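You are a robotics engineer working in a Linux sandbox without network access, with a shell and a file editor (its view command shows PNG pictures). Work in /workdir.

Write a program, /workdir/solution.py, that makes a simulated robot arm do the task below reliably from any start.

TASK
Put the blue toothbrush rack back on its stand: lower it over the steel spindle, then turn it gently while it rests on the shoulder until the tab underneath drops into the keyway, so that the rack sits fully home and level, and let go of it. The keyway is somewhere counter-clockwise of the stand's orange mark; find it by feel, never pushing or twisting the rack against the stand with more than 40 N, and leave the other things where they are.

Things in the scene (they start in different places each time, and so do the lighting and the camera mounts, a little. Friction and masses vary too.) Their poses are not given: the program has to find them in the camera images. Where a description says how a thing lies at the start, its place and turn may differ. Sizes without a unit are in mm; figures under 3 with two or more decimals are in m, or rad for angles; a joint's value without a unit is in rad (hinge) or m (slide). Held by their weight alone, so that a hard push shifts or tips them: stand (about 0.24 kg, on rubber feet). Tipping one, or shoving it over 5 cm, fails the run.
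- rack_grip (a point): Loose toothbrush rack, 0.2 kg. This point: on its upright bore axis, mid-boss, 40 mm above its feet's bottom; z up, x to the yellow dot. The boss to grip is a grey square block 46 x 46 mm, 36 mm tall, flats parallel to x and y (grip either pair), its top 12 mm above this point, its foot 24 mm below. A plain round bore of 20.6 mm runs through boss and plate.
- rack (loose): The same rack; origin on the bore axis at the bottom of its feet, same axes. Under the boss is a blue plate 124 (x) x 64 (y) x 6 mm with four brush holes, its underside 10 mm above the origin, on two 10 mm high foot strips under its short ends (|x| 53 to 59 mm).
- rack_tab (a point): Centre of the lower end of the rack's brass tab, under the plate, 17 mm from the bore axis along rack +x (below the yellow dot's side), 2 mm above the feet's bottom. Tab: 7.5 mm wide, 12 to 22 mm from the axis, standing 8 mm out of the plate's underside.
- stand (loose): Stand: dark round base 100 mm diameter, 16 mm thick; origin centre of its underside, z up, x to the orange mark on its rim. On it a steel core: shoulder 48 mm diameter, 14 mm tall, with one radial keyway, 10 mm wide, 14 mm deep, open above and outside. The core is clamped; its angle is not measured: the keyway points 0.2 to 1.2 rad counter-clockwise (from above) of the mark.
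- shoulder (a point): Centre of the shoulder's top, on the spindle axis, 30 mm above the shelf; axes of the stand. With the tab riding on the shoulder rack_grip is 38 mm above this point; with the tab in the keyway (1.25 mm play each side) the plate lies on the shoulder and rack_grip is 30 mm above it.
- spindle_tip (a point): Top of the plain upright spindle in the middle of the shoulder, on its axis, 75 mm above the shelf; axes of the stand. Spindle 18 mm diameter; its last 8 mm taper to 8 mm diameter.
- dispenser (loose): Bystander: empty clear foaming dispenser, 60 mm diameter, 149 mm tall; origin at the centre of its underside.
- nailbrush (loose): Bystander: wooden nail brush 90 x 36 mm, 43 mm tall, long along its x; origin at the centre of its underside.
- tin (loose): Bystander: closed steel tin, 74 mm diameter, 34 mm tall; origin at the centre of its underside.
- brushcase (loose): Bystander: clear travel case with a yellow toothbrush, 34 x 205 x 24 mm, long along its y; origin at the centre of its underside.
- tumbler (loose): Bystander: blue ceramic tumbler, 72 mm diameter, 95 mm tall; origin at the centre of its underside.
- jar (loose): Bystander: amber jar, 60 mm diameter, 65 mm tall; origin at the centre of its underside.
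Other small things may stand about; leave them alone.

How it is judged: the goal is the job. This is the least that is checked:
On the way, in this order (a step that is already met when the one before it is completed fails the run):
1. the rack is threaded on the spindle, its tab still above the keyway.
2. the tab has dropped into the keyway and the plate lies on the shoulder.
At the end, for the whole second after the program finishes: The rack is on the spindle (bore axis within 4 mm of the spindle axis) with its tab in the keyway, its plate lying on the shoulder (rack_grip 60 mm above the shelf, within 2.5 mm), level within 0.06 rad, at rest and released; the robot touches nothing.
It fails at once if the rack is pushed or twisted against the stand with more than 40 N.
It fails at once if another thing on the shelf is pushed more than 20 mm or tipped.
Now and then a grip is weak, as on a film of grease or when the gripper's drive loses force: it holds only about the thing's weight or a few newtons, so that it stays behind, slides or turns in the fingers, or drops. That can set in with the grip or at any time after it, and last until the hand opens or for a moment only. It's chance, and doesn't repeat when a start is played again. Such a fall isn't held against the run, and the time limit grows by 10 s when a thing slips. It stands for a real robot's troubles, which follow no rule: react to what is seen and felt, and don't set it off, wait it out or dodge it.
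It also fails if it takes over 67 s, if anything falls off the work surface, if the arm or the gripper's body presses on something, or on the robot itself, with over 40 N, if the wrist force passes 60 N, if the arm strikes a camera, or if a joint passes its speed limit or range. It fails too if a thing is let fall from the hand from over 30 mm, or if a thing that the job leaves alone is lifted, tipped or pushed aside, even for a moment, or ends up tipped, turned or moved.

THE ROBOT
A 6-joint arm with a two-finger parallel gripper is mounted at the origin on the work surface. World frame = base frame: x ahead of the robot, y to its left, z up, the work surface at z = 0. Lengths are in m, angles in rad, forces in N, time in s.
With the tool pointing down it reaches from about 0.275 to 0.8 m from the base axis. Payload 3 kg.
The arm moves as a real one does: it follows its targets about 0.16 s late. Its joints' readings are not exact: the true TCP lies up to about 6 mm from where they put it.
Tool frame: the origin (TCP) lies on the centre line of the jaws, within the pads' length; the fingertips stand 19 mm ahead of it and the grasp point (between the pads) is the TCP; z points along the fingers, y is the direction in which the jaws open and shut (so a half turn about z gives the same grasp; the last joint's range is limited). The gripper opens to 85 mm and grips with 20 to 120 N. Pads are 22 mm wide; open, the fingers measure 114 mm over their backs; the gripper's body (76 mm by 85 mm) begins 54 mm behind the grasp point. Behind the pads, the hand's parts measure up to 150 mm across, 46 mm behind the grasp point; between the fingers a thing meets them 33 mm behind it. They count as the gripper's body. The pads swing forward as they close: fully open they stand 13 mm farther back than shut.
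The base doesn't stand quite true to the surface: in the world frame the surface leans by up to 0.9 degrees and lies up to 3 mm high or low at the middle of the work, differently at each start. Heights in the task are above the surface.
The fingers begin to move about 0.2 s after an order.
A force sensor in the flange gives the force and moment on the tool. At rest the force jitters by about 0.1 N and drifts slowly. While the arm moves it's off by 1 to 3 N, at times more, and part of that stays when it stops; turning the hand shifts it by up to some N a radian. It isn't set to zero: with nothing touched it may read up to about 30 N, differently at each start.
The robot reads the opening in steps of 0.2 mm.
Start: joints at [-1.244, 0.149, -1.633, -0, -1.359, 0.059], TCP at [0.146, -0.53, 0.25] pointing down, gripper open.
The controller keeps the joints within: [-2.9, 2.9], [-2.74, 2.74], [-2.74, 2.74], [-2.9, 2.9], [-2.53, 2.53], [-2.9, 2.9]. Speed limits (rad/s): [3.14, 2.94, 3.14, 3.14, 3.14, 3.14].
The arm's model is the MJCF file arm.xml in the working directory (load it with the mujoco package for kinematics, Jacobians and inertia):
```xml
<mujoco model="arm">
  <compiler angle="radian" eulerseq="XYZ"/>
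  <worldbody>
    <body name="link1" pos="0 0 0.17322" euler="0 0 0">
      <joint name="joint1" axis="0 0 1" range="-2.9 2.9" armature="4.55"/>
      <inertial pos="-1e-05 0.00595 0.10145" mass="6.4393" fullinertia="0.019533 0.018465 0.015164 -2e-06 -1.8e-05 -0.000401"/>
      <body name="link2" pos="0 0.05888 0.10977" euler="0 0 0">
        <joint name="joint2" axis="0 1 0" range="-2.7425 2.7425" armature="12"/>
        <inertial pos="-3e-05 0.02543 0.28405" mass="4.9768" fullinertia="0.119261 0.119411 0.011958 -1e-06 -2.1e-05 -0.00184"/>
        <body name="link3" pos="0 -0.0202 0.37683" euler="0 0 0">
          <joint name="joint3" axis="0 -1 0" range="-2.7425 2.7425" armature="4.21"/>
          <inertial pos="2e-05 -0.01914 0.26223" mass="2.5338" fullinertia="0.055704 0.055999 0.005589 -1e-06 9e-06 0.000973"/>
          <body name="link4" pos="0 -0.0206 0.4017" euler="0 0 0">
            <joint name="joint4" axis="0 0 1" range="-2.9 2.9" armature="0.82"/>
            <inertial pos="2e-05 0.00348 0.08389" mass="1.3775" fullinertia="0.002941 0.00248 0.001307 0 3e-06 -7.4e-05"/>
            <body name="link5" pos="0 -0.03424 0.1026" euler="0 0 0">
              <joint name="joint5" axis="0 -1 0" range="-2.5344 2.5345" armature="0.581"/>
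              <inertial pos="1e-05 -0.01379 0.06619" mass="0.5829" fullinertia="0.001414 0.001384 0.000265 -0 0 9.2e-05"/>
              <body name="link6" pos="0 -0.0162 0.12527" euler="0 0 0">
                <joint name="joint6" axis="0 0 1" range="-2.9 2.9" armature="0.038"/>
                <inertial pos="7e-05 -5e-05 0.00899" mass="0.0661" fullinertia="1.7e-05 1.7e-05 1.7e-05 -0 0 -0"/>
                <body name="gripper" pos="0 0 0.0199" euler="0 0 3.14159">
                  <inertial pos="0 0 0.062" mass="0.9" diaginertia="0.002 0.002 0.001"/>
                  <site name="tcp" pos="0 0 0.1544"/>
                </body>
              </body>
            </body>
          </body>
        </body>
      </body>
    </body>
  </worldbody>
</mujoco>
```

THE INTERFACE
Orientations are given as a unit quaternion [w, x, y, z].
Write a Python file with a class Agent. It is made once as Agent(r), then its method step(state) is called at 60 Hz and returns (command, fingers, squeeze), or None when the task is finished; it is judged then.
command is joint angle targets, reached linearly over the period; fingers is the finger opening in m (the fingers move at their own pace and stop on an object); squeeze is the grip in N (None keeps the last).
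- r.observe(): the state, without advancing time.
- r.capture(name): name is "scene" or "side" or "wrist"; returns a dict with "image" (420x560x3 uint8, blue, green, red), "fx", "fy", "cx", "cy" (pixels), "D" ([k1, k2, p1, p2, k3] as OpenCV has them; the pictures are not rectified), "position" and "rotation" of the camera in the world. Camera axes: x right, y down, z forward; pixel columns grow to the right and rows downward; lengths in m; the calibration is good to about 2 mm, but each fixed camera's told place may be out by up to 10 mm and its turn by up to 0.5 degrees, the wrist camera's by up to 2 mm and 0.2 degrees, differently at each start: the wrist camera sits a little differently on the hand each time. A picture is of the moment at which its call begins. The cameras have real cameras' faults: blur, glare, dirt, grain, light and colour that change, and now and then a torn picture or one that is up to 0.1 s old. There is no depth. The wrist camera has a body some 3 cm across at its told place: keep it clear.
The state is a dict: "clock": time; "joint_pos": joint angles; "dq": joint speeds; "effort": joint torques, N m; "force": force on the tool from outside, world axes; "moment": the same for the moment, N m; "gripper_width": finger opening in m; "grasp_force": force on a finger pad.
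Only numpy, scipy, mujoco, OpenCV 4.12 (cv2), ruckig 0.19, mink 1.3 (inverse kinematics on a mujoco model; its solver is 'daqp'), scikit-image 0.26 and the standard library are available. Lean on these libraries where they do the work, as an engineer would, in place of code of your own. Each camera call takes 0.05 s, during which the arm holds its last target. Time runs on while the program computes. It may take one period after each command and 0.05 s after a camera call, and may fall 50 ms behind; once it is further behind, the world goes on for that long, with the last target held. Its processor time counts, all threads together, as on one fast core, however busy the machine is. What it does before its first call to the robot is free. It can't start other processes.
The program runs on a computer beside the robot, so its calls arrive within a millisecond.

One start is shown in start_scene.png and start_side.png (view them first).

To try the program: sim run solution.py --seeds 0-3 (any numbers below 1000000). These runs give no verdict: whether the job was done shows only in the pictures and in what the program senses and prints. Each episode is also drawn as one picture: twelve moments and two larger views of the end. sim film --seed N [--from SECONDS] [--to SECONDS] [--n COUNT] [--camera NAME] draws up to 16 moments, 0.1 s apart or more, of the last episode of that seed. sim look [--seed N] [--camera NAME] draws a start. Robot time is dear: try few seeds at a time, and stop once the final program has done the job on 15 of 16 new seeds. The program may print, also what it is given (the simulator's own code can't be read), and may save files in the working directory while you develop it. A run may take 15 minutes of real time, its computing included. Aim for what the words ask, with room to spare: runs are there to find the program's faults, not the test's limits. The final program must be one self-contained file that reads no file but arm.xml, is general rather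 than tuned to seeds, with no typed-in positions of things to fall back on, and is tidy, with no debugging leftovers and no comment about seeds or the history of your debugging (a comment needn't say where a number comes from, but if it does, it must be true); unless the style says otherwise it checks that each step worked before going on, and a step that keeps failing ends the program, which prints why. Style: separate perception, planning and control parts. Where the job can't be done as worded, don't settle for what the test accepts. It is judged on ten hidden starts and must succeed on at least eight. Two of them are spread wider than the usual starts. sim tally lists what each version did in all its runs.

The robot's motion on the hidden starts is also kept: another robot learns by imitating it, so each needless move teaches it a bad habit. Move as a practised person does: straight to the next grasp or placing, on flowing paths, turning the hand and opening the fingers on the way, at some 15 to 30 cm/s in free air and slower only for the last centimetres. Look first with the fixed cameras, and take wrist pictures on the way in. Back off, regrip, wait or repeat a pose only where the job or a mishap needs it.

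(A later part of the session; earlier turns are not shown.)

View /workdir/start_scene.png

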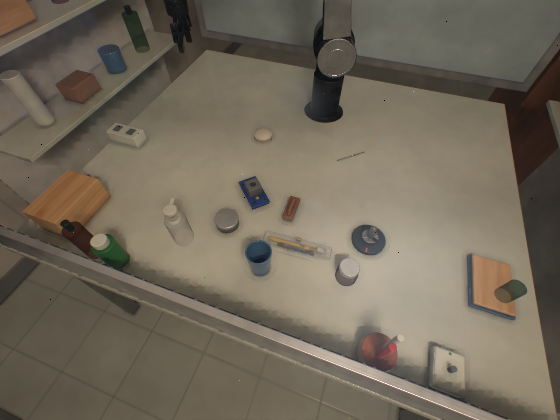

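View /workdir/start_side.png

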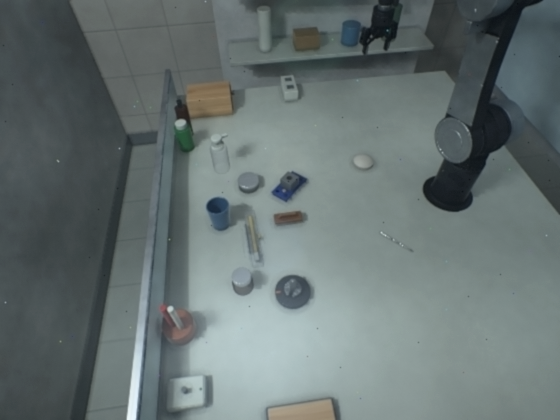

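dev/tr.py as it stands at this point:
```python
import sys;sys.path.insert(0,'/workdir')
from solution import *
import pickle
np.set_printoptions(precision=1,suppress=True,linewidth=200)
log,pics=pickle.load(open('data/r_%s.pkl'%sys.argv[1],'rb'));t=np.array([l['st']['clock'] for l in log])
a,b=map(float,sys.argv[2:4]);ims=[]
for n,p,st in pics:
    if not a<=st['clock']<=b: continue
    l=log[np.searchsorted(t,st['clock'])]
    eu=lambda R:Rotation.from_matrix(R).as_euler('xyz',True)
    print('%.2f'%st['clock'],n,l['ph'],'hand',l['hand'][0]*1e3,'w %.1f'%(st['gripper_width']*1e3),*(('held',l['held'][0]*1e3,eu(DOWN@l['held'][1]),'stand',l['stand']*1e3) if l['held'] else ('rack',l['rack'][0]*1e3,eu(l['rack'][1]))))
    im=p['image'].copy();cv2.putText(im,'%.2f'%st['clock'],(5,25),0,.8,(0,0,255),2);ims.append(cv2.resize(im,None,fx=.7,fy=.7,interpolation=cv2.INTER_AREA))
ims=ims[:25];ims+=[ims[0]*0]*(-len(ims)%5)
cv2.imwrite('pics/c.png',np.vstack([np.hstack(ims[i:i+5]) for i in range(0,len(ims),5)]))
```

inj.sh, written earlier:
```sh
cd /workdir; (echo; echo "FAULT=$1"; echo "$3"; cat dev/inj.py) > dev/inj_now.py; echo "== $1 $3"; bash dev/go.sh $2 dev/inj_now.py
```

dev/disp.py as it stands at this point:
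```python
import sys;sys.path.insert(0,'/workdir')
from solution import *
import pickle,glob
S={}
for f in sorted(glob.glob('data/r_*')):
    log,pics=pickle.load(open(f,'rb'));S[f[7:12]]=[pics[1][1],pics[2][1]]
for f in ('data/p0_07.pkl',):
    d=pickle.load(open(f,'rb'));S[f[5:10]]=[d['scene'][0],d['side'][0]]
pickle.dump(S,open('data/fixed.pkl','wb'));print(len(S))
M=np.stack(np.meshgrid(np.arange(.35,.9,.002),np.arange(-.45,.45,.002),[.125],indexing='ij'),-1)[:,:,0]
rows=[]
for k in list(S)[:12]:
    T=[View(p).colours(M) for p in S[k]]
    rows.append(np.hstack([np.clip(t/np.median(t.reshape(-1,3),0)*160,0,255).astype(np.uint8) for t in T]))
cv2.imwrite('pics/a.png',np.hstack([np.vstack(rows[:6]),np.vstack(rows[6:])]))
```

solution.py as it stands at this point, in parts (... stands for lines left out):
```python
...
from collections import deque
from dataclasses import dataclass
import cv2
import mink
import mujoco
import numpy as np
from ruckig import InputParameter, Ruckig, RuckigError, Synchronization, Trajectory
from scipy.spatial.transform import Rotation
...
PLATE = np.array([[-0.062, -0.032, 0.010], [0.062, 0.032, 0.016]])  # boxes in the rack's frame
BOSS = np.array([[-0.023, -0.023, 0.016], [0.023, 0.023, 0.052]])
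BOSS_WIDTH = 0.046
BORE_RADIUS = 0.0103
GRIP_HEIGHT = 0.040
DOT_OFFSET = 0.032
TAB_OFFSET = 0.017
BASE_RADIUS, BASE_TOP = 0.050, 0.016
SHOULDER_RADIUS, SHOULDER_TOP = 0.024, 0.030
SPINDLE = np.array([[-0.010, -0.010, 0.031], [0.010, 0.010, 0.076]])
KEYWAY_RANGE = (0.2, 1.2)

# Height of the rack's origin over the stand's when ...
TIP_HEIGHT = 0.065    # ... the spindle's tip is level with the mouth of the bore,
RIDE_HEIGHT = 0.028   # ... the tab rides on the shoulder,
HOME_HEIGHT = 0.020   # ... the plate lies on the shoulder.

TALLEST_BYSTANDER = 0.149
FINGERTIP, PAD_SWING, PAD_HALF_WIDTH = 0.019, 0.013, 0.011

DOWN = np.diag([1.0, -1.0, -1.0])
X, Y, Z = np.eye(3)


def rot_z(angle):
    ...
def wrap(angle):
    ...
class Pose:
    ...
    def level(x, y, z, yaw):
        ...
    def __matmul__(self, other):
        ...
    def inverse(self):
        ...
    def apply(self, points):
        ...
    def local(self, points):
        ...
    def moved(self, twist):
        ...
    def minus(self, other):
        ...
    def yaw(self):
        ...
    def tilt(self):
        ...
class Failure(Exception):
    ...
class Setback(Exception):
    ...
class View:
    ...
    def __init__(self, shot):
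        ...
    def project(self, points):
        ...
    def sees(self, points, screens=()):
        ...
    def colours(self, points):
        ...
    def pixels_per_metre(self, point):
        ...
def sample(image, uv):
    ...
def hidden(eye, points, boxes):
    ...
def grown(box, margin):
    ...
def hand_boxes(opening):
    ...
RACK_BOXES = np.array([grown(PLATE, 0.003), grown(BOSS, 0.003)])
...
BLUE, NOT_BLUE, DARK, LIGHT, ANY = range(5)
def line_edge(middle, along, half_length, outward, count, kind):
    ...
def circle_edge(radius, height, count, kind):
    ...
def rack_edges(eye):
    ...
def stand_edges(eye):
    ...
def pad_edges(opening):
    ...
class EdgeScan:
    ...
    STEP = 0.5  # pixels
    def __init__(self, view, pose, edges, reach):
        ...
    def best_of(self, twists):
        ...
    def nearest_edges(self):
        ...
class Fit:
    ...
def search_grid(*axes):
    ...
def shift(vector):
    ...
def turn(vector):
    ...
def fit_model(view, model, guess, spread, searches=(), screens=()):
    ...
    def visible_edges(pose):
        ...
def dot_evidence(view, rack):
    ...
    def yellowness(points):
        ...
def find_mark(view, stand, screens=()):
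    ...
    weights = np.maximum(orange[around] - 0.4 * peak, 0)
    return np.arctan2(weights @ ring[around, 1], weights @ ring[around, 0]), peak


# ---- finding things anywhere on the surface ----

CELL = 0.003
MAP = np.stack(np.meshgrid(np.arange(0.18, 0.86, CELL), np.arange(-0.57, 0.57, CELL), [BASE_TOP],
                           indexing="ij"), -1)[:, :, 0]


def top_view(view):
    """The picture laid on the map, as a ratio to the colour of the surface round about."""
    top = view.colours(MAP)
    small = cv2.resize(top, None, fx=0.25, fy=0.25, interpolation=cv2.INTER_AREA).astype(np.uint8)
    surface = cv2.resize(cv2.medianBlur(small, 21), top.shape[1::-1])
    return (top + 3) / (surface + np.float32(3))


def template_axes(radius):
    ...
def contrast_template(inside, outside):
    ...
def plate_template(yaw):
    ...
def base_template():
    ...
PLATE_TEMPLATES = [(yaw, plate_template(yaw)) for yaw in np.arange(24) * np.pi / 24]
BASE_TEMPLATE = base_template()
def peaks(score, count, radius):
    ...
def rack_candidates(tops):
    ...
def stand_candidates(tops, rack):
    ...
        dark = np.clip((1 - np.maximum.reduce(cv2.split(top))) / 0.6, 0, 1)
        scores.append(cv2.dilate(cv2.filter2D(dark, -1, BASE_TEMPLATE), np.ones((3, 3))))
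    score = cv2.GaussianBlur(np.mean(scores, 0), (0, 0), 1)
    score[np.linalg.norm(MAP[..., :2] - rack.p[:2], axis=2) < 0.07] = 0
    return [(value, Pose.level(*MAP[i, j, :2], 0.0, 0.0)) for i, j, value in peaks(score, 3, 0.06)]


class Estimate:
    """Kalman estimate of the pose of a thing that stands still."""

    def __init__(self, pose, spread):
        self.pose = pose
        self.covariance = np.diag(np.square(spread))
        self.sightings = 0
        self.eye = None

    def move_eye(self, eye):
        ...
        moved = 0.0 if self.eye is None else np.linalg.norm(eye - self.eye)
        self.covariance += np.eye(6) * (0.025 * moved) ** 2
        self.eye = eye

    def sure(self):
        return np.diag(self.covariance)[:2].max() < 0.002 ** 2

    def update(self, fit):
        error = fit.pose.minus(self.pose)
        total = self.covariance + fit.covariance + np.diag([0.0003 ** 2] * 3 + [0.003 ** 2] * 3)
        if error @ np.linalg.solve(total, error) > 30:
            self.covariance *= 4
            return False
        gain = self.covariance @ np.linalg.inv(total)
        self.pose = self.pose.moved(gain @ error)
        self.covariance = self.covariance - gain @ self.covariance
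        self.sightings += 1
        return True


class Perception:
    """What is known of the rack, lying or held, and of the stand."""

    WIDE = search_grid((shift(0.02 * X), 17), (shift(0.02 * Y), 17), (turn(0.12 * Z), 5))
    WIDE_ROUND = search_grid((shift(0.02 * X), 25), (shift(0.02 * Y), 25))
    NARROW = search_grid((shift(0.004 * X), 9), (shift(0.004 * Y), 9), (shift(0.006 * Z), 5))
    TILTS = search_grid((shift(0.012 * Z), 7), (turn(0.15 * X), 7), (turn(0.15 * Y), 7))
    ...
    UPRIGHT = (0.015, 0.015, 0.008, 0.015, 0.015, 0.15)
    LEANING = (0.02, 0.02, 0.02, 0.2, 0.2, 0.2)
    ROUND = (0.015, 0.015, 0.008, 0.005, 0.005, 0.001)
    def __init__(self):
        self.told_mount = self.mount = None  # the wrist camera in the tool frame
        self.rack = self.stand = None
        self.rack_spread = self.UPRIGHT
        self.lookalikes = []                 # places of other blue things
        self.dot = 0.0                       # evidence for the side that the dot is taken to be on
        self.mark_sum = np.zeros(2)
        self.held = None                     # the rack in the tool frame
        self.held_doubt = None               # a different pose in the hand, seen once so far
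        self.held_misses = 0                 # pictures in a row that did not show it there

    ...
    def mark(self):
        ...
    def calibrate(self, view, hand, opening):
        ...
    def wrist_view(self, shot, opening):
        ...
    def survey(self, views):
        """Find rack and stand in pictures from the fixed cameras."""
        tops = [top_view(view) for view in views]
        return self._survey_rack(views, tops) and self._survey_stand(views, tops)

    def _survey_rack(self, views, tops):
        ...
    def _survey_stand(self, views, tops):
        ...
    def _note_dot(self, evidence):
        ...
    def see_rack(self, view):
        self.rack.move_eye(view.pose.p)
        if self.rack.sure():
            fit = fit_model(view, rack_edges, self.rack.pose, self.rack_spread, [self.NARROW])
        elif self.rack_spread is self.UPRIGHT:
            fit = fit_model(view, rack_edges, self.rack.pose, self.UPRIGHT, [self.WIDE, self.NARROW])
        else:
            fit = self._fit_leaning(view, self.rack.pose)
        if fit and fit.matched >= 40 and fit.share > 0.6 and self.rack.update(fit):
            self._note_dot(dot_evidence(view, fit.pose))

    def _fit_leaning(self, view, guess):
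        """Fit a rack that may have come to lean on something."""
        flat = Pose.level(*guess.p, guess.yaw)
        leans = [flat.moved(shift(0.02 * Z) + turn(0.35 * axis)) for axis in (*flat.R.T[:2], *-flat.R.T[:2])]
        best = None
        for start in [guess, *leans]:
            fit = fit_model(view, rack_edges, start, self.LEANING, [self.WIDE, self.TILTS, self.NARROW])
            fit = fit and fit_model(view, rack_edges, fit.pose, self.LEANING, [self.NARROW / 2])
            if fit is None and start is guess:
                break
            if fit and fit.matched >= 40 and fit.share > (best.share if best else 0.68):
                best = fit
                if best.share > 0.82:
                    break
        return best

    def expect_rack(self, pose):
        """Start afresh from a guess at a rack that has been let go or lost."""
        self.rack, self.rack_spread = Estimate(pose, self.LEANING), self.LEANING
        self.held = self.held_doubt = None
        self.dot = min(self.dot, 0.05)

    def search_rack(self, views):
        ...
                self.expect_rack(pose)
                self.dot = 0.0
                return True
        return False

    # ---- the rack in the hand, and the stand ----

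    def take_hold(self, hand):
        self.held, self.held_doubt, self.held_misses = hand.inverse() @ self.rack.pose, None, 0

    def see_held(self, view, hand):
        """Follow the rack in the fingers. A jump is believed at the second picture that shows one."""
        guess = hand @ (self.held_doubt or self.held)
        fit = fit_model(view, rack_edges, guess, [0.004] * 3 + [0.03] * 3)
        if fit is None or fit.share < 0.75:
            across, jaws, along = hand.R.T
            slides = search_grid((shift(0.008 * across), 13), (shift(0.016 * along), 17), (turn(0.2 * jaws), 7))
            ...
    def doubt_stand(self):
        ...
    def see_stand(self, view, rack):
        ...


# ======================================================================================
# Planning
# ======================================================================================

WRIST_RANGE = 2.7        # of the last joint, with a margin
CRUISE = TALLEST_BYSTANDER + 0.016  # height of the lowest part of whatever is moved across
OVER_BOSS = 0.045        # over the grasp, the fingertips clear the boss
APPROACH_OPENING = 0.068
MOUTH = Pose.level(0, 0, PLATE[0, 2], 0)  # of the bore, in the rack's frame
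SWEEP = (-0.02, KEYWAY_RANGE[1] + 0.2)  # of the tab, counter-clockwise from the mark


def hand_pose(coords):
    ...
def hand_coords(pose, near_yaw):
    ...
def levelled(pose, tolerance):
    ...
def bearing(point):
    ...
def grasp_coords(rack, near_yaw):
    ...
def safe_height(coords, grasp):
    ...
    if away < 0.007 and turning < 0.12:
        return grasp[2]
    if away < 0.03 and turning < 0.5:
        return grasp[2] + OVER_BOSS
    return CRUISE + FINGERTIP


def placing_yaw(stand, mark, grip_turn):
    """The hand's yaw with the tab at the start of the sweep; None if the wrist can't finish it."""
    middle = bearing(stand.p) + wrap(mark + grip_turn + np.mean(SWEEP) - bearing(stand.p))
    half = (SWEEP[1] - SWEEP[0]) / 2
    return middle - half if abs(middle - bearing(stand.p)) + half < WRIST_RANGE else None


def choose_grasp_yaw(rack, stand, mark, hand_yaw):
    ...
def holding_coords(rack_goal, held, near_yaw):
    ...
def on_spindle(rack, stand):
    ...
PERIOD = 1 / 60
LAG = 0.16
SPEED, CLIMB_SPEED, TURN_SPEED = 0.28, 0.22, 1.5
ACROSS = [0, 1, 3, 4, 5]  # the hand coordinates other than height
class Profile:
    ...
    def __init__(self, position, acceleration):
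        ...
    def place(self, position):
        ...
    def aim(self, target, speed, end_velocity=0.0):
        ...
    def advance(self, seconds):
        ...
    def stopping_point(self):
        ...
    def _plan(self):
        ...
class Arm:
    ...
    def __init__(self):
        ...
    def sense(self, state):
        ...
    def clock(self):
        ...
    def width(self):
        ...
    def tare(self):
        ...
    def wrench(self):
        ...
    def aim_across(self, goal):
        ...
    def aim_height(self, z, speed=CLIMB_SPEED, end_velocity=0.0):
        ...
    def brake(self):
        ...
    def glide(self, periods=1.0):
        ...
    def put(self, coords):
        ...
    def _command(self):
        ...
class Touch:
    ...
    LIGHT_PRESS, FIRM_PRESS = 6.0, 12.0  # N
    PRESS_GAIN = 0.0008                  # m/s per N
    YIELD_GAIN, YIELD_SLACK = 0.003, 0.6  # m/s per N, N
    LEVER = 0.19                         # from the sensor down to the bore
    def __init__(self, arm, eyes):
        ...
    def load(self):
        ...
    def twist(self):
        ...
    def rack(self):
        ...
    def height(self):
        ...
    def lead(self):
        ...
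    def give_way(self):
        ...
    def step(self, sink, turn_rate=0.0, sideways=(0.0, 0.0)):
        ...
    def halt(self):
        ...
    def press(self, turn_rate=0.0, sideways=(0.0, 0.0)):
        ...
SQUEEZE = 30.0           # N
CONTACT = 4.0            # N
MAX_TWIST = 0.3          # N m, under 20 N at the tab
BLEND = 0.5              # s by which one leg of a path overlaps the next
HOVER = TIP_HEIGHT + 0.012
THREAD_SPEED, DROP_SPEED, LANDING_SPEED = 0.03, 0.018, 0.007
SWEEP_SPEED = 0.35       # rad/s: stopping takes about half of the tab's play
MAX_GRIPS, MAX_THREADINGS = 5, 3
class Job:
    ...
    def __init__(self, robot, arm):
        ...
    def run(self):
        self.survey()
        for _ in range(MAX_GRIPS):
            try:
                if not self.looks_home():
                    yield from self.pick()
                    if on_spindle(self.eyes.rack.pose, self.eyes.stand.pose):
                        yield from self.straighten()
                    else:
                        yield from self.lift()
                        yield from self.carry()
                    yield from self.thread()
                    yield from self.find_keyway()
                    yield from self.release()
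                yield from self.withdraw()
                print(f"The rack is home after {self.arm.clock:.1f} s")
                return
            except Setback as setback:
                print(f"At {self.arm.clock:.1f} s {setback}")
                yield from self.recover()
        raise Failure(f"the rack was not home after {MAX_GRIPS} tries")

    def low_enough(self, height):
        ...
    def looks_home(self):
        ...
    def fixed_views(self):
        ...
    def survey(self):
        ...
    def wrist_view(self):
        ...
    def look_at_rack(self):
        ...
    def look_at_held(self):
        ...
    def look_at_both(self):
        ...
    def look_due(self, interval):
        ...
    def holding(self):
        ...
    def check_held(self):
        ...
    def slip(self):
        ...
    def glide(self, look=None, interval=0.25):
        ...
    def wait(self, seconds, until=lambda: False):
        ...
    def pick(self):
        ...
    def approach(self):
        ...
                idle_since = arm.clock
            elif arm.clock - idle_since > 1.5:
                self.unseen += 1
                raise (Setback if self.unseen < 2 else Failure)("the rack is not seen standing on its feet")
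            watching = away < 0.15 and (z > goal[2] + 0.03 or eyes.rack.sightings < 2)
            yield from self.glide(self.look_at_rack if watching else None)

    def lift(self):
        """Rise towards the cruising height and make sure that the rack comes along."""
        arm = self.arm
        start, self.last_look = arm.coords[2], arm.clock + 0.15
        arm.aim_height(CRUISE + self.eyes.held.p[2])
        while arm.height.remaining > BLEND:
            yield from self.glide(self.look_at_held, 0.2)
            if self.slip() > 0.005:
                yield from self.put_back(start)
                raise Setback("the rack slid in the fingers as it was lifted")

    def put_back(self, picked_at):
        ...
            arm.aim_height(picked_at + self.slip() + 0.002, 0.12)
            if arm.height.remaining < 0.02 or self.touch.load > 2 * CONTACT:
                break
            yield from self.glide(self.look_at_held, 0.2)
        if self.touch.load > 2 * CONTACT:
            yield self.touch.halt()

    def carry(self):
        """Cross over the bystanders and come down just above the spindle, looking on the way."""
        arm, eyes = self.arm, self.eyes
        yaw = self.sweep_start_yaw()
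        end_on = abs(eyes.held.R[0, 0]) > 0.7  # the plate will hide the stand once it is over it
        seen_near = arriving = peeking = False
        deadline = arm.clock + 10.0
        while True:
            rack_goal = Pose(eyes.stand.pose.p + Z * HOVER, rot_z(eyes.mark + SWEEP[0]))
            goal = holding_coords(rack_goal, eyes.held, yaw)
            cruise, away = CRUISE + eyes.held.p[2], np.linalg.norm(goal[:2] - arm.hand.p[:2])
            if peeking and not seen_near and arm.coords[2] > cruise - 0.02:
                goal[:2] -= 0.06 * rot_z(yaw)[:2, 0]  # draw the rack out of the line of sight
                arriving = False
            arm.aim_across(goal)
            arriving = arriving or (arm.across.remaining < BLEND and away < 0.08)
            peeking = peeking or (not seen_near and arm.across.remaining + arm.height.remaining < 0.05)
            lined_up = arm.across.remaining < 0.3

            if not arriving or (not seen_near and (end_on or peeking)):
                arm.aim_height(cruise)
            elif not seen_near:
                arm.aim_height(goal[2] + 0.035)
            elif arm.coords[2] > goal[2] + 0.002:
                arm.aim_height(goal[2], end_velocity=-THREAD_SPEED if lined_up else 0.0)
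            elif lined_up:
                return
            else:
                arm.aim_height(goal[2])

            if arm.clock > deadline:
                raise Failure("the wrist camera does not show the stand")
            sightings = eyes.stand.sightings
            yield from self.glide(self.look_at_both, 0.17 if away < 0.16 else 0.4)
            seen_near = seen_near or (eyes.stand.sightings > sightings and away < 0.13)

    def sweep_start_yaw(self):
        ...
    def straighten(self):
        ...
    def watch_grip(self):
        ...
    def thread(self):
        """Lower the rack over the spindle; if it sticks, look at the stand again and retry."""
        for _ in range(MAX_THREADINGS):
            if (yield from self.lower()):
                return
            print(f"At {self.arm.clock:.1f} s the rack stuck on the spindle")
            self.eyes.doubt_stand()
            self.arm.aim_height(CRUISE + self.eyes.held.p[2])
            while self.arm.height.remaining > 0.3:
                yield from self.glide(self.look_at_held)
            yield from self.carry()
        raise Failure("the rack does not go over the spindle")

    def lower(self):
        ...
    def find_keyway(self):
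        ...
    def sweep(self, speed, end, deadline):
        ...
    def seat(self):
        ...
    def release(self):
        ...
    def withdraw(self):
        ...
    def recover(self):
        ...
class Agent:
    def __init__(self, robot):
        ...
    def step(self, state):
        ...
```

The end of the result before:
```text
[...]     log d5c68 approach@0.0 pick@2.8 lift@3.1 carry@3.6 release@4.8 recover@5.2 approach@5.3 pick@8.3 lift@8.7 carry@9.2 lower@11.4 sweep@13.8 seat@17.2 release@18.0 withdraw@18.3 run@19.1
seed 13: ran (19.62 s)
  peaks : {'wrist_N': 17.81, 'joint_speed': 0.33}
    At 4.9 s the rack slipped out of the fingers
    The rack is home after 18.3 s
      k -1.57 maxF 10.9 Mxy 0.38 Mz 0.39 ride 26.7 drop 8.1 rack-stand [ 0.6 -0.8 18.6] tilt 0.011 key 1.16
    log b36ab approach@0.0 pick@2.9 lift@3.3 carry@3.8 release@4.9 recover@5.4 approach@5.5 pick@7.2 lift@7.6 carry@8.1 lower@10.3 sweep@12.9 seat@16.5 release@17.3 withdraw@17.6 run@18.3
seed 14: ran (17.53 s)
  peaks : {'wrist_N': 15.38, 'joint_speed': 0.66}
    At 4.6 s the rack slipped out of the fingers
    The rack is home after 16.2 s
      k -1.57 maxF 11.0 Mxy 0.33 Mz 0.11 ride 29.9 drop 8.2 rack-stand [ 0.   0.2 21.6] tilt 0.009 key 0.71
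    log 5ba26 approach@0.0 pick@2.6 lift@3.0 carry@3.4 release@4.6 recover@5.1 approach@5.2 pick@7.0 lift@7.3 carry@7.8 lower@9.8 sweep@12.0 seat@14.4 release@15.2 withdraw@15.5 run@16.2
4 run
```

```bash
cd /workdir; python dev/tr.py d5c68 4.5 8.5; python - <<'E'
s=open('dev/disp2.py').read()
s=s[:s.index("rows=[]")]+'''
for LOW in (.6,.72):
  exec(open('dev/disp2.py').read().split("rows=[]")[0].split("CAP=")[1].split("\\n",1)[1].replace("low>.72","low>%f"%LOW))
  R={}
  for k in S:
    V=[View(p) for p in S[k]];e=Perception();e.survey(V)
    (a,r),(b,r2)=[capscore(v) for v in V];s0=np.minimum(a,b*1.3)
    p,q=e.rack.pose.p[:2],e.stand.pose.p[:2];u=np.clip((MAP[...,:2]-p)@(q-p)/((q-p)@(q-p)),0,1);d=np.linalg.norm(MAP[...,:2]-p-u[...,None]*(q-p),axis=2)
    ends=(np.linalg.norm(MAP[...,:2]-p,axis=2)<.1)|(np.linalg.norm(MAP[...,:2]-q,axis=2)<.1)
    for n in (5,9,13):
        s=cv2.blur(s0,(n,n));s[ends]=0
        back=(MAP[...,0]>.72)&(abs(MAP[...,1])<.4);i=np.unravel_index((s*back).argmax(),s.shape)
        R.setdefault(n,[]).append((s[i],s[d<.115].max(),*MAP[i][:2]))
  np.set_printoptions(precision=0,suppress=True,linewidth=200)
  for n in R:
    A=np.array(R[n])*1e3;print(LOW,n,'disp',np.sort(A[:,0]));print('      corr',np.sort(A[:,1]))
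  print(np.array(R[9])[:,2:].T*1e3)
'''
open('dev/disp3.py','w').write(s)
E
OMP_NUM_THREADS=1 python dev/disp3.py
```

View /workdir/pics/c.png

```text
5.35 scene approach hand [492.8 109.4 149.2] w 66.7 rack [516. -66.   0.] [ 0.  0. 30.]
5.35 side approach hand [492.8 109.4 149.2] w 66.7 rack [516. -66.   0.] [ 0.  0. 30.]
5.85 wrist approach hand [499.7 106.1 142.2] w 68.1 rack [516. -66.   0.] [ 0.  0. 30.]
6.13 wrist approach hand [507.6  49.  131.6] w 68.1 rack [503.7 -63.4  13.5] [18.6 -5.4 30.9]
6.42 wrist approach hand [508.7 -25.5 126.9] w 68.1 rack [503.7 -63.4  13.5] [18.6 -5.4 30.9]
6.70 wrist approach hand [511.2 -60.7 121.7] w 68.1 rack [503.7 -63.4  13.5] [18.6 -5.4 30.9]
6.98 wrist approach hand [509.9 -68.5 105.4] w 68.1 rack [503.7 -63.4  13.5] [18.6 -5.4 30.9]
7.27 wrist approach hand [508.6 -73.7 107.6] w 68.1 rack [507.2 -67.2  -2.4] [-0.1 -0.2 31. ]
7.55 wrist approach hand [507.4 -75.3 109.9] w 68.1 rack [507.2 -67.1  -2.5] [-0.3 -0.2 31.1]
7.83 wrist approach hand [507.5 -76.1  95.9] w 68.1 rack [507.1 -67.1  -2.6] [-0.3 -0.1 31.1]
0.6 5 disp [25. 37. 38. 39. 40. 40. 40. 40. 40. 40. 40. 40. 40. 40. 40. 40. 40. 40. 40. 40. 40. 40.]
      corr [17. 19. 21. 22. 23. 23. 26. 27. 27. 28. 29. 30. 30. 30. 32. 32. 33. 34. 34. 34. 38. 39.]
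0.6 9 disp [23. 33. 33. 35. 35. 36. 36. 36. 36. 38. 38. 38. 39. 39. 39. 39. 39. 40. 40. 40. 40. 40.]
      corr [10. 14. 15. 16. 16. 17. 19. 21. 22. 22. 22. 23. 24. 25. 26. 26. 26. 27. 28. 29. 29. 36.]
0.6 13 disp [22. 28. 28. 29. 30. 31. 32. 33. 33. 34. 34. 35. 35. 35. 35. 36. 36. 37. 38. 38. 38. 39.]
      corr [ 8. 11. 12. 12. 13. 13. 16. 17. 17. 18. 19. 19. 19. 21. 22. 22. 23. 23. 23. 25. 25. 34.]
[[ 798.  732.  738.  786.  720.  789.  777.  771.  732.  774.  795.  762.  720.  762.  720.  720.  795.  750.  720.  750.  723.  747.]
 [ 234.  -21.  213.    0. -225. -216.   30. -156.  -42. -225.  219.  231.  -36. -252. -225. -252. -183. -273.   48.  282.  234.  252.]]
0.72 5 disp [24. 34. 36. 36. 37. 37. 39. 39. 39. 39. 39. 39. 40. 40. 40. 40. 40. 40. 40. 40. 40. 40.]
      corr [12. 16. 16. 17. 18. 21. 21. 22. 22. 23. 23. 24. 25. 25. 26. 26. 26. 29. 29. 29. 30. 35.]
0.72 9 disp [21. 26. 30. 32. 32. 33. 33. 34. 35. 35. 35. 36. 36. 36. 38. 38. 38. 39. 39. 39. 40. 40.]
      corr [ 8. 10. 11. 12. 13. 15. 17. 17. 17. 18. 19. 19. 19. 19. 21. 22. 22. 24. 24. 26. 27. 33.]
0.72 13 disp [20. 21. 24. 26. 26. 27. 27. 28. 29. 30. 31. 31. 32. 32. 32. 33. 34. 34. 35. 37. 37. 38.]
      corr [ 6.  8.  9.  9. 11. 12. 14. 14. 15. 16. 17. 17. 17. 17. 17. 19. 19. 20. 20. 21. 24. 30.]
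[[ 768.  729.  735.  786.  720.  723.  774.  750.  732.  765.  795.  765.  720.  762.  720.  720.  795.  747.  726.  747.  762.  753.]
 [ 216.  -18.  201.    0. -219.   36.   33.  270.  -42. -222.  219.  234.   -9. -249. -213. -255. -183. -273.   45.  282.  234.  261.]]
```

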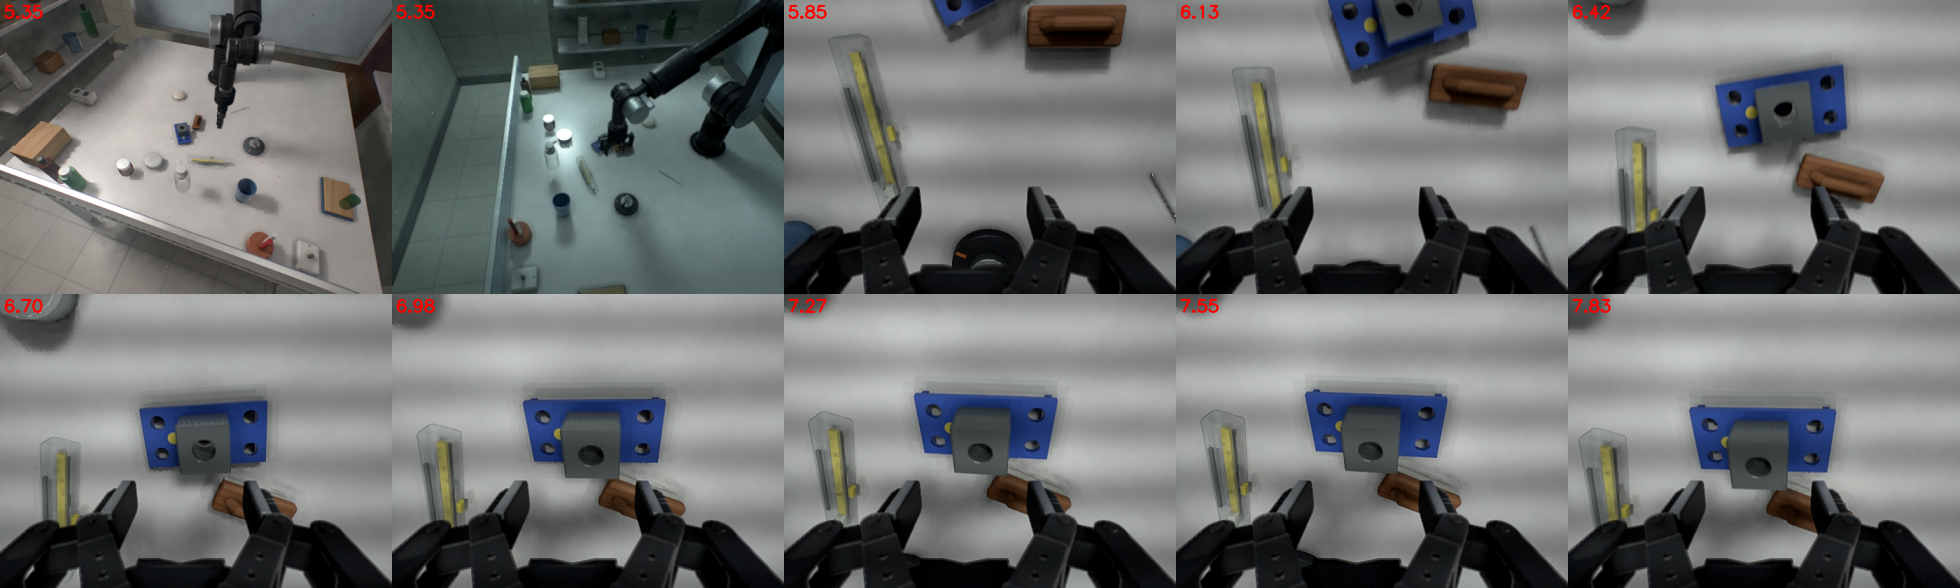

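```bash
cd /workdir; python - <<'E'
s=open('solution.py').read()
def rep(a,b,n=1):
    global s
    assert s.count(a)==n,(s.count(a),a)
    s=s.replace(a,b)
rep("TALLEST_BYSTANDER = 0.149\n","DISPENSER_HEIGHT, TUMBLER_HEIGHT = 0.149, 0.095  # the two tallest bystanders\n")
rep('''def top_view(view):
    """The picture laid on the map, as a ratio to the colour of the surface round about."""
    top = view.colours(MAP)
''','''def top_view(view, height=BASE_TOP):
    """The picture laid on the map at a height, as a ratio to the colour of the surface round about."""
    top = view.colours(MAP + Z * height)
''')
rep('''np.arange(-0.57, 0.57, CELL), [BASE_TOP],
                           indexing="ij"), -1)[:, :, 0]''','''np.arange(-0.57, 0.57, CELL), [0.0],
                           indexing="ij"), -1)[:, :, 0]''')
rep('''class Estimate:''','''def tall_places(views):
    """Where the dispenser may stand: every camera shows a pale thing, edged all round, at its cap's height."""
    scores = []
    for view in views:
        b, g, r = cv2.split(top_view(view, DISPENSER_HEIGHT - 0.024))
        grey = cv2.GaussianBlur((b + g + r) / 3, (0, 0), 0.8)
        gx, gy = cv2.Sobel(grey, -1, 1, 0) / 8, cv2.Sobel(grey, -1, 0, 1) / 8
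        edged = 0.0
        for c, s in ((1.0, 0.0), (0.7, 0.7), (0.0, 1.0), (-0.7, 0.7)):
            edge = np.minimum(cv2.dilate(np.abs(gx * c + gy * s), np.ones((5, 5))), 0.04)
            radius = np.array([round(6 * s), round(6 * c)])
            edged += np.minimum(np.roll(edge, radius, (0, 1)), np.roll(edge, -radius, (0, 1))) / 4
        pale = cv2.erode(np.minimum.reduce([b, g, r]), np.ones((5, 5))) > 0.6
        scores.append(cv2.dilate(edged * pale, np.ones((5, 5))))
    return MAP[cv2.blur(np.min(scores, 0), (13, 13)) > 0.022][:, :2]


class Estimate:''')
rep('''        self.sightings = 0
        self.eye = None
''','''        self.first_spread = spread
        self.sightings = self.conflicts = self.most_matched = 0
        self.eye = None
''')
rep('''    def update(self, fit):
        error = fit.pose.minus(self.pose)
        total = self.covariance + fit.covariance + np.diag([0.0003 ** 2] * 3 + [0.003 ** 2] * 3)
        if error @ np.linalg.solve(total, error) > 30:
            self.covariance *= 4
            return False
        gain = self.covariance @ np.linalg.inv(total)
''','''    def update(self, fit):
        """Take in a fit. One that conflicts wins only if it shows more, or is the second in a row."""
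        error = fit.pose.minus(self.pose)
        noise = fit.covariance + np.diag([0.0003 ** 2] * 3 + [0.003 ** 2] * 3)
        if error @ np.linalg.solve(self.covariance + noise, error) > 30:
            self.conflicts += 1
            if self.conflicts < 2 and fit.matched < 1.3 * self.most_matched:
                return False
            self.covariance, self.sightings = np.diag(np.square(self.first_spread)), 0
        self.conflicts, self.most_matched = 0, max(self.most_matched, fit.matched)
        gain = self.covariance @ np.linalg.inv(self.covariance + noise)
''')
rep("return np.diag(self.covariance)[:2].max() < 0.002 ** 2","return self.conflicts == 0 and np.diag(self.covariance)[:2].max() < 0.002 ** 2")
rep('''        self.lookalikes = []                 # places of other blue things
''','''        self.rack_surveyed = None            # where the fixed cameras put it
        self.lookalikes = []                 # places of other blue things
        self.tall = None                     # places where something tall may stand
''')
rep('''        return self._survey_rack(views, tops) and self._survey_stand(views, tops)
''','''        if not (self._survey_rack(views, tops) and self._survey_stand(views, tops)):
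            return False
        self.rack_surveyed, self.tall = self.rack.pose.p, tall_places(views)
        return True
''')
rep('''        if self.rack.sure():
            fit = fit_model(view, rack_edges, self.rack.pose, self.rack_spread, [self.NARROW])
        elif self.rack_spread is self.UPRIGHT:
            fit = fit_model(view, rack_edges, self.rack.pose, self.UPRIGHT, [self.WIDE, self.NARROW])
        else:
            fit = self._fit_leaning(view, self.rack.pose)
        if fit and fit.matched >= 40 and fit.share > 0.6 and self.rack.update(fit):
            self._note_dot(dot_evidence(view, fit.pose))
''','''        spread, fit = self.rack.first_spread, None
        if self.rack.sure():
            fit = fit_model(view, rack_edges, self.rack.pose, spread, [self.NARROW])
        if fit is None or fit.share <= 0.6:
            if spread is self.UPRIGHT:
                fit = fit_model(view, rack_edges, self.rack.pose, spread, [self.WIDE, self.NARROW])
            else:
                fit = self._fit_leaning(view, self.rack.pose)
        if fit and fit.matched >= 40 and fit.share > 0.6 and self.rack.update(fit):
            self._note_dot(dot_evidence(view, fit.pose))
''')
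rep('''        best = None
        for start in [guess, *leans]:
            fit = fit_model(view, rack_edges, start, self.LEANING, [self.WIDE, self.TILTS, self.NARROW])
            fit = fit and fit_model(view, rack_edges, fit.pose, self.LEANING, [self.NARROW / 2])
            if fit is None and start is guess:
                break
            if fit and fit.matched >= 40 and fit.share > (best.share if best else 0.68):
''','''        best = None
        if not view.sees(guess.apply(BOSS[1:] * Z))[0]:
            return None
        for start in [guess, *leans]:
            fit = fit_model(view, rack_edges, start, self.LEANING, [self.WIDE, self.TILTS, self.NARROW])
            fit = fit and fit_model(view, rack_edges, fit.pose, self.LEANING, [self.NARROW / 2])
            if fit and fit.matched >= 50 and fit.share > (best.share + 0.05 if best else 0.65):
''')
rep("        self.rack_spread = self.UPRIGHT\n","")
rep("self.rack, self.rack_spread = Estimate(pose, self.LEANING), self.LEANING","self.rack = Estimate(pose, self.LEANING)")
rep('''    def take_hold(self, hand):
''','''    def take_hold(self, hand):
        if self.rack_surveyed is not None:  # the fixed cameras err much alike on rack and stand
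            self.stand.pose = self.stand.pose.moved(shift(self.rack.pose.p - self.rack_surveyed))
            self.rack_surveyed = None
''')
rep('''        self.held = self.held_doubt = None
        self.dot = min''','''        self.held = self.held_doubt = self.rack_surveyed = None
        self.dot = min''')
rep('''CRUISE = TALLEST_BYSTANDER + 0.016  # height of the lowest part of whatever is moved across
''','''CLEARANCE = 0.016        # over the bystanders
HIGH_WAY, LOW_WAY = DISPENSER_HEIGHT + CLEARANCE, TUMBLER_HEIGHT + CLEARANCE
''')
rep('''def placing_yaw(''','''def carrying_height(start, stand, tall):
    """Height for the rack's feet: the low way, unless something tall may stand beside the path."""
    way = stand[:2] - start[:2]
    along = np.clip((tall - start[:2]) @ way / max(way @ way, 1e-9), 0, 1)
    beside = np.linalg.norm(tall - start[:2] - along[:, None] * way, axis=1) < 0.115
    at_ends = np.minimum(*(np.linalg.norm(tall - end[:2], axis=1) for end in (start, stand))) < 0.1
    return stand[2] + (HIGH_WAY if np.any(beside & ~at_ends) else LOW_WAY)


def placing_yaw(''')
rep('''                        yield from self.lift()
                        yield from self.carry()
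''','''                        height = carrying_height(self.arm.hand.p, self.eyes.stand.pose.p, self.eyes.tall)
                        yield from self.lift(height)
                        yield from self.carry(height)
''')
rep('''    def lift(self):
        """Rise towards the cruising height''','''    def lift(self, height):
        """Rise towards the carrying height''')
rep('''        arm.aim_height(CRUISE + self.eyes.held.p[2])
        while arm.height.remaining > BLEND''','''        arm.aim_height(height + self.eyes.held.p[2])
        while arm.height.remaining > BLEND''')
rep("    def carry(self):","    def carry(self, height):")
rep("cruise, away = CRUISE + eyes.held.p[2], np.linalg.norm(goal[:2] - arm.hand.p[:2])","cruise = (HIGH_WAY if peeking else height) + eyes.held.p[2]\n            away = np.linalg.norm(goal[:2] - arm.hand.p[:2])")
rep("arm.aim_height(goal[2] + 0.035)","arm.aim_height(goal[2] + LOW_WAY - HOVER)")
rep('''            self.arm.aim_height(CRUISE + self.eyes.held.p[2])
            while self.arm.height.remaining > 0.3:
                yield from self.glide(self.look_at_held)
            yield from self.carry()''','''            height = self.eyes.stand.pose.p[2] + LOW_WAY
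            self.arm.aim_height(height + self.eyes.held.p[2])
            while self.arm.height.remaining > 0.1:
                yield from self.glide(self.look_at_held)
            yield from self.carry(height)''')
s=s.replace("CRUISE","HIGH_WAY")
open('solution.py','w').write(s)
E
cat > dev/disp4.py <<'E'
import sys;sys.path.insert(0,'/workdir')
from solution import *
import pickle,time
S=pickle.load(open('data/fixed.pkl','rb'));rows=[]
for k in S:
    V=[View(p) for p in S[k]];e=Perception();t=time.process_time();e.survey(V);t=time.process_time()-t
    h=carrying_height(e.rack.pose.p,e.stand.pose.p,e.tall);print(k,'%.3f %.2f'%(h,t),end='; ')
    im=np.clip(top_view(V[0],.125)*160,0,255).astype(np.uint8);ij=np.rint((e.tall-MAP[0,0,:2])/CELL).astype(int);im[ij[:,0],ij[:,1],:2]//=2;rows.append(im[40:,40:-40])
rows+=[rows[0]*0]*2
cv2.imwrite('pics/a.png',np.hstack([np.vstack(rows[i:i+6]) for i in (0,6,12,18)]))
E
OMP_NUM_THREADS=1 python dev/disp4.py; grep -n "HIGH_WAY" solution.py
```

View /workdir/pics/a.png

```text
0190b 0.111 0.32; 08dca 0.111 0.30; 1ff5d 0.111 0.31; 46c4a 0.111 0.26; 59da2 0.111 0.27; 5ba26 0.165 0.17; 6806f 0.111 0.25; 6dbec 0.111 0.22; 7dcd5 0.111 0.26; 848da 0.111 0.24; 9d529 0.111 0.26; aad7c 0.111 0.24; b2684 0.111 0.28; b301a 0.111 0.23; b36ab 0.111 0.26; b9829 0.111 0.28; d5c68 0.111 0.25; dc611 0.165 0.28; df806 0.111 0.23; e65ad 0.111 0.31; e96e5 0.111 0.21; p0_07 0.111 0.26; 693:HIGH_WAY, LOW_WAY = DISPENSER_HEIGHT + CLEARANCE, TUMBLER_HEIGHT + CLEARANCE
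738:    return HIGH_WAY + FINGERTIP
747:    return stand[2] + (HIGH_WAY if np.any(beside & ~at_ends) else LOW_WAY)
1120:            too_low = z < (safe - 0.045 if safe > HIGH_WAY else safe - 0.008)
1125:                arm.aim_height(HIGH_WAY + FINGERTIP, CLIMB_SPEED if z < HIGH_WAY else 0.06)
1175:            cruise = (HIGH_WAY if peeking else height) + eyes.held.p[2]
1363:        arm.aim_height(max(arm.coords[2], HIGH_WAY + FINGERTIP))
```

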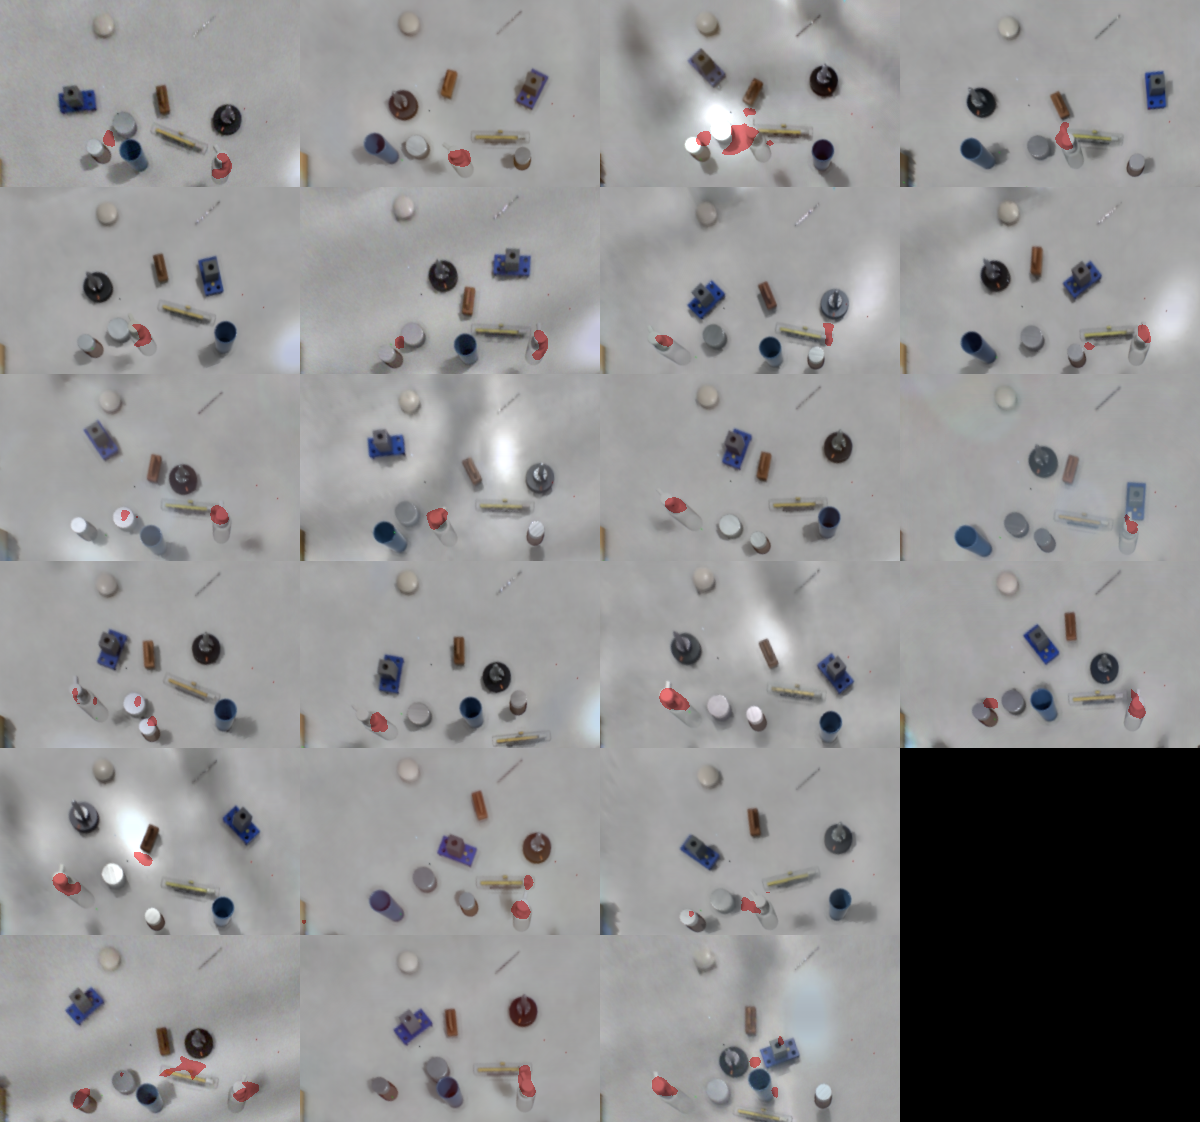

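```bash
cd /workdir; sed -i 's/(13, 13)) > 0.022\]/(13, 13)) > 0.02]/; s/axis=1) < 0.115$/axis=1) < 0.12/' solution.py
bash dev/inj.sh "('none',0,0,0)" 16 "
_c=Job.carry;_h=holding_coords;OFF=[0.009]
def holding_coords(g,h,y): return _h(g.moved(shift(OFF[0]*X)),h,y)
def carry(s,h):
    yield from _c(s,h)
    OFF[0]=0.0
Job.carry=carry"
bash dev/inj.sh "('none',0,0,0)" 20 "
_s=Job.look_at_both
def both(s):
    if np.linalg.norm(s.arm.hand.p[:2]-s.eyes.stand.pose.p[:2])>0.07 or not hasattr(s,'arr'):
        if np.linalg.norm(s.arm.hand.p[:2]-s.eyes.stand.pose.p[:2])<0.004: s.arr=1
        s.look_at_held()
    else: _s(s)
Job.look_at_both=both"
bash dev/inj.sh "('carry',0.95,0.05,0.3)" 15,17,18,22
```

```text
== ('none',0,0,0) 
_c=Job.carry;_h=holding_coords;OFF=[0.009]
def holding_coords(g,h,y): return _h(g.moved(shift(OFF[0]*X)),h,y)
def carry(s,h):
    yield from _c(s,h)
    OFF[0]=0.0
Job.carry=carry
seed 16: ran (17.83 s, 0.05 s of it while the program computed)
  peaks : {'wrist_N': 19.48, 'joint_speed': 0.27}
    At 8.2 s the rack stuck on the spindle
    The rack is home after 16.5 s
      k -1.57 maxF 22.5 Mxy 0.81 Mz 0.11 ride 28.7 drop 7.6 rack-stand [-0.5 -0.2 21.1] tilt 0.011 key 0.91
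    log 1ff5d approach@0.0 pick@2.7 lift@3.1 carry@3.5 lower@5.8 thread@8.2 carry@8.7 lower@9.4 sweep@11.7 seat@14.8 release@15.5 withdraw@15.8 run@16.5
1 run
== ('none',0,0,0) 
_s=Job.look_at_both
def both(s):
    if np.linalg.norm(s.arm.hand.p[:2]-s.eyes.stand.pose.p[:2])>0.07 or not hasattr(s,'arr'):
        if np.linalg.norm(s.arm.hand.p[:2]-s.eyes.stand.pose.p[:2])<0.004: s.arr=1
        s.look_at_held()
    else: _s(s)
Job.look_at_both=both
seed 20: ran (16.33 s)
  peaks : {'wrist_N': 17.51, 'joint_speed': 0.55}
    The rack is home after 15.0 s
      k -0.0 maxF 11.9 Mxy 0.34 Mz 0.19 ride 28.4 drop 7.8 rack-stand [-0.   0.1 20.6] tilt 0.013 key 0.61
    log b2684 approach@0.0 pick@3.7 lift@4.0 carry@4.8 lower@8.8 sweep@11.1 seat@13.3 release@14.0 withdraw@14.3 run@15.0
1 run
== ('carry',0.95,0.05,0.3) 
seed 15: ran (22.33 s)
  peaks : {'wrist_N': 17.59, 'joint_speed': 0.36}
    At 7.2 s the rack slipped out of the fingers
    The rack is home after 21.0 s
      k -1.57 maxF 13.3 Mxy 0.60 Mz 0.07 ride 28.8 drop 8.0 rack-stand [-0.1  0.1 20.8] tilt 0.017 key 1.06
    log df806 approach@0.0 pick@4.8 lift@5.2 carry@5.7 release@7.2 recover@7.7 approach@8.5 pick@10.4 lift@10.8 carry@11.3 lower@13.4 sweep@15.7 seat@19.1 release@20.0 withdraw@20.3 run@21.0
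seed 17: ran (17.77 s)
  peaks : {'wrist_N': 15.5, 'joint_speed': 0.25}
    At 6.5 s the rack slipped out of the fingers
    The rack is home after 16.5 s
      k -1.57 maxF 8.4 Mxy 0.32 Mz 0.07 ride 28.7 drop 8.1 rack-stand [-0.2 -0.3 20.6] tilt 0.006 key 0.15
    log 08dca approach@0.0 pick@4.2 lift@4.5 carry@5.0 release@6.5 recover@7.0 approach@7.7 pick@9.6 lift@9.9 carry@10.4 lower@11.5 sweep@13.8 seat@14.7 release@15.4 withdraw@15.7 run@16.5
seed 18: ran (17.98 s)
  peaks : {'wrist_N': 15.71, 'joint_speed': 0.32}
    At 5.2 s the rack slipped out of the fingers
    The rack is home after 16.7 s
      k 1.57 maxF 8.3 Mxy 0.38 Mz 0.07 ride 28.5 drop 8.1 rack-stand [ 0.1 -0.  20.4] tilt 0.007 key 0.29
    log 7dcd5 approach@0.0 pick@2.6 lift@3.0 carry@3.7 release@5.2 recover@5.7 approach@5.8 pick@8.0 lift@8.3 carry@9.0 lower@11.3 sweep@13.6 seat@14.9 release@15.7 withdraw@15.9 run@16.7
seed 22: ran (12.78 s)
  peaks : {'wrist_N': 14.98, 'joint_speed': 0.43}
    At 6.0 s the rack slipped out of the fingers
    At 9.8 s the rack is not seen standing on its feet
    Stopped at 11.5 s: the rack is not seen standing on its feet
      k [] maxF 0.0 Mxy 0.00 Mz 0.00 ride None drop None rack-stand [ 50.1 -90.9   4.5] tilt 0.000 key -0.08
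    log 9d529 approach@0.0 pick@3.6 lift@4.0 carry@4.5 release@6.0 recover@6.5 approach@7.4 recover@9.8 approach@10.0 run@11.5
4 run
```

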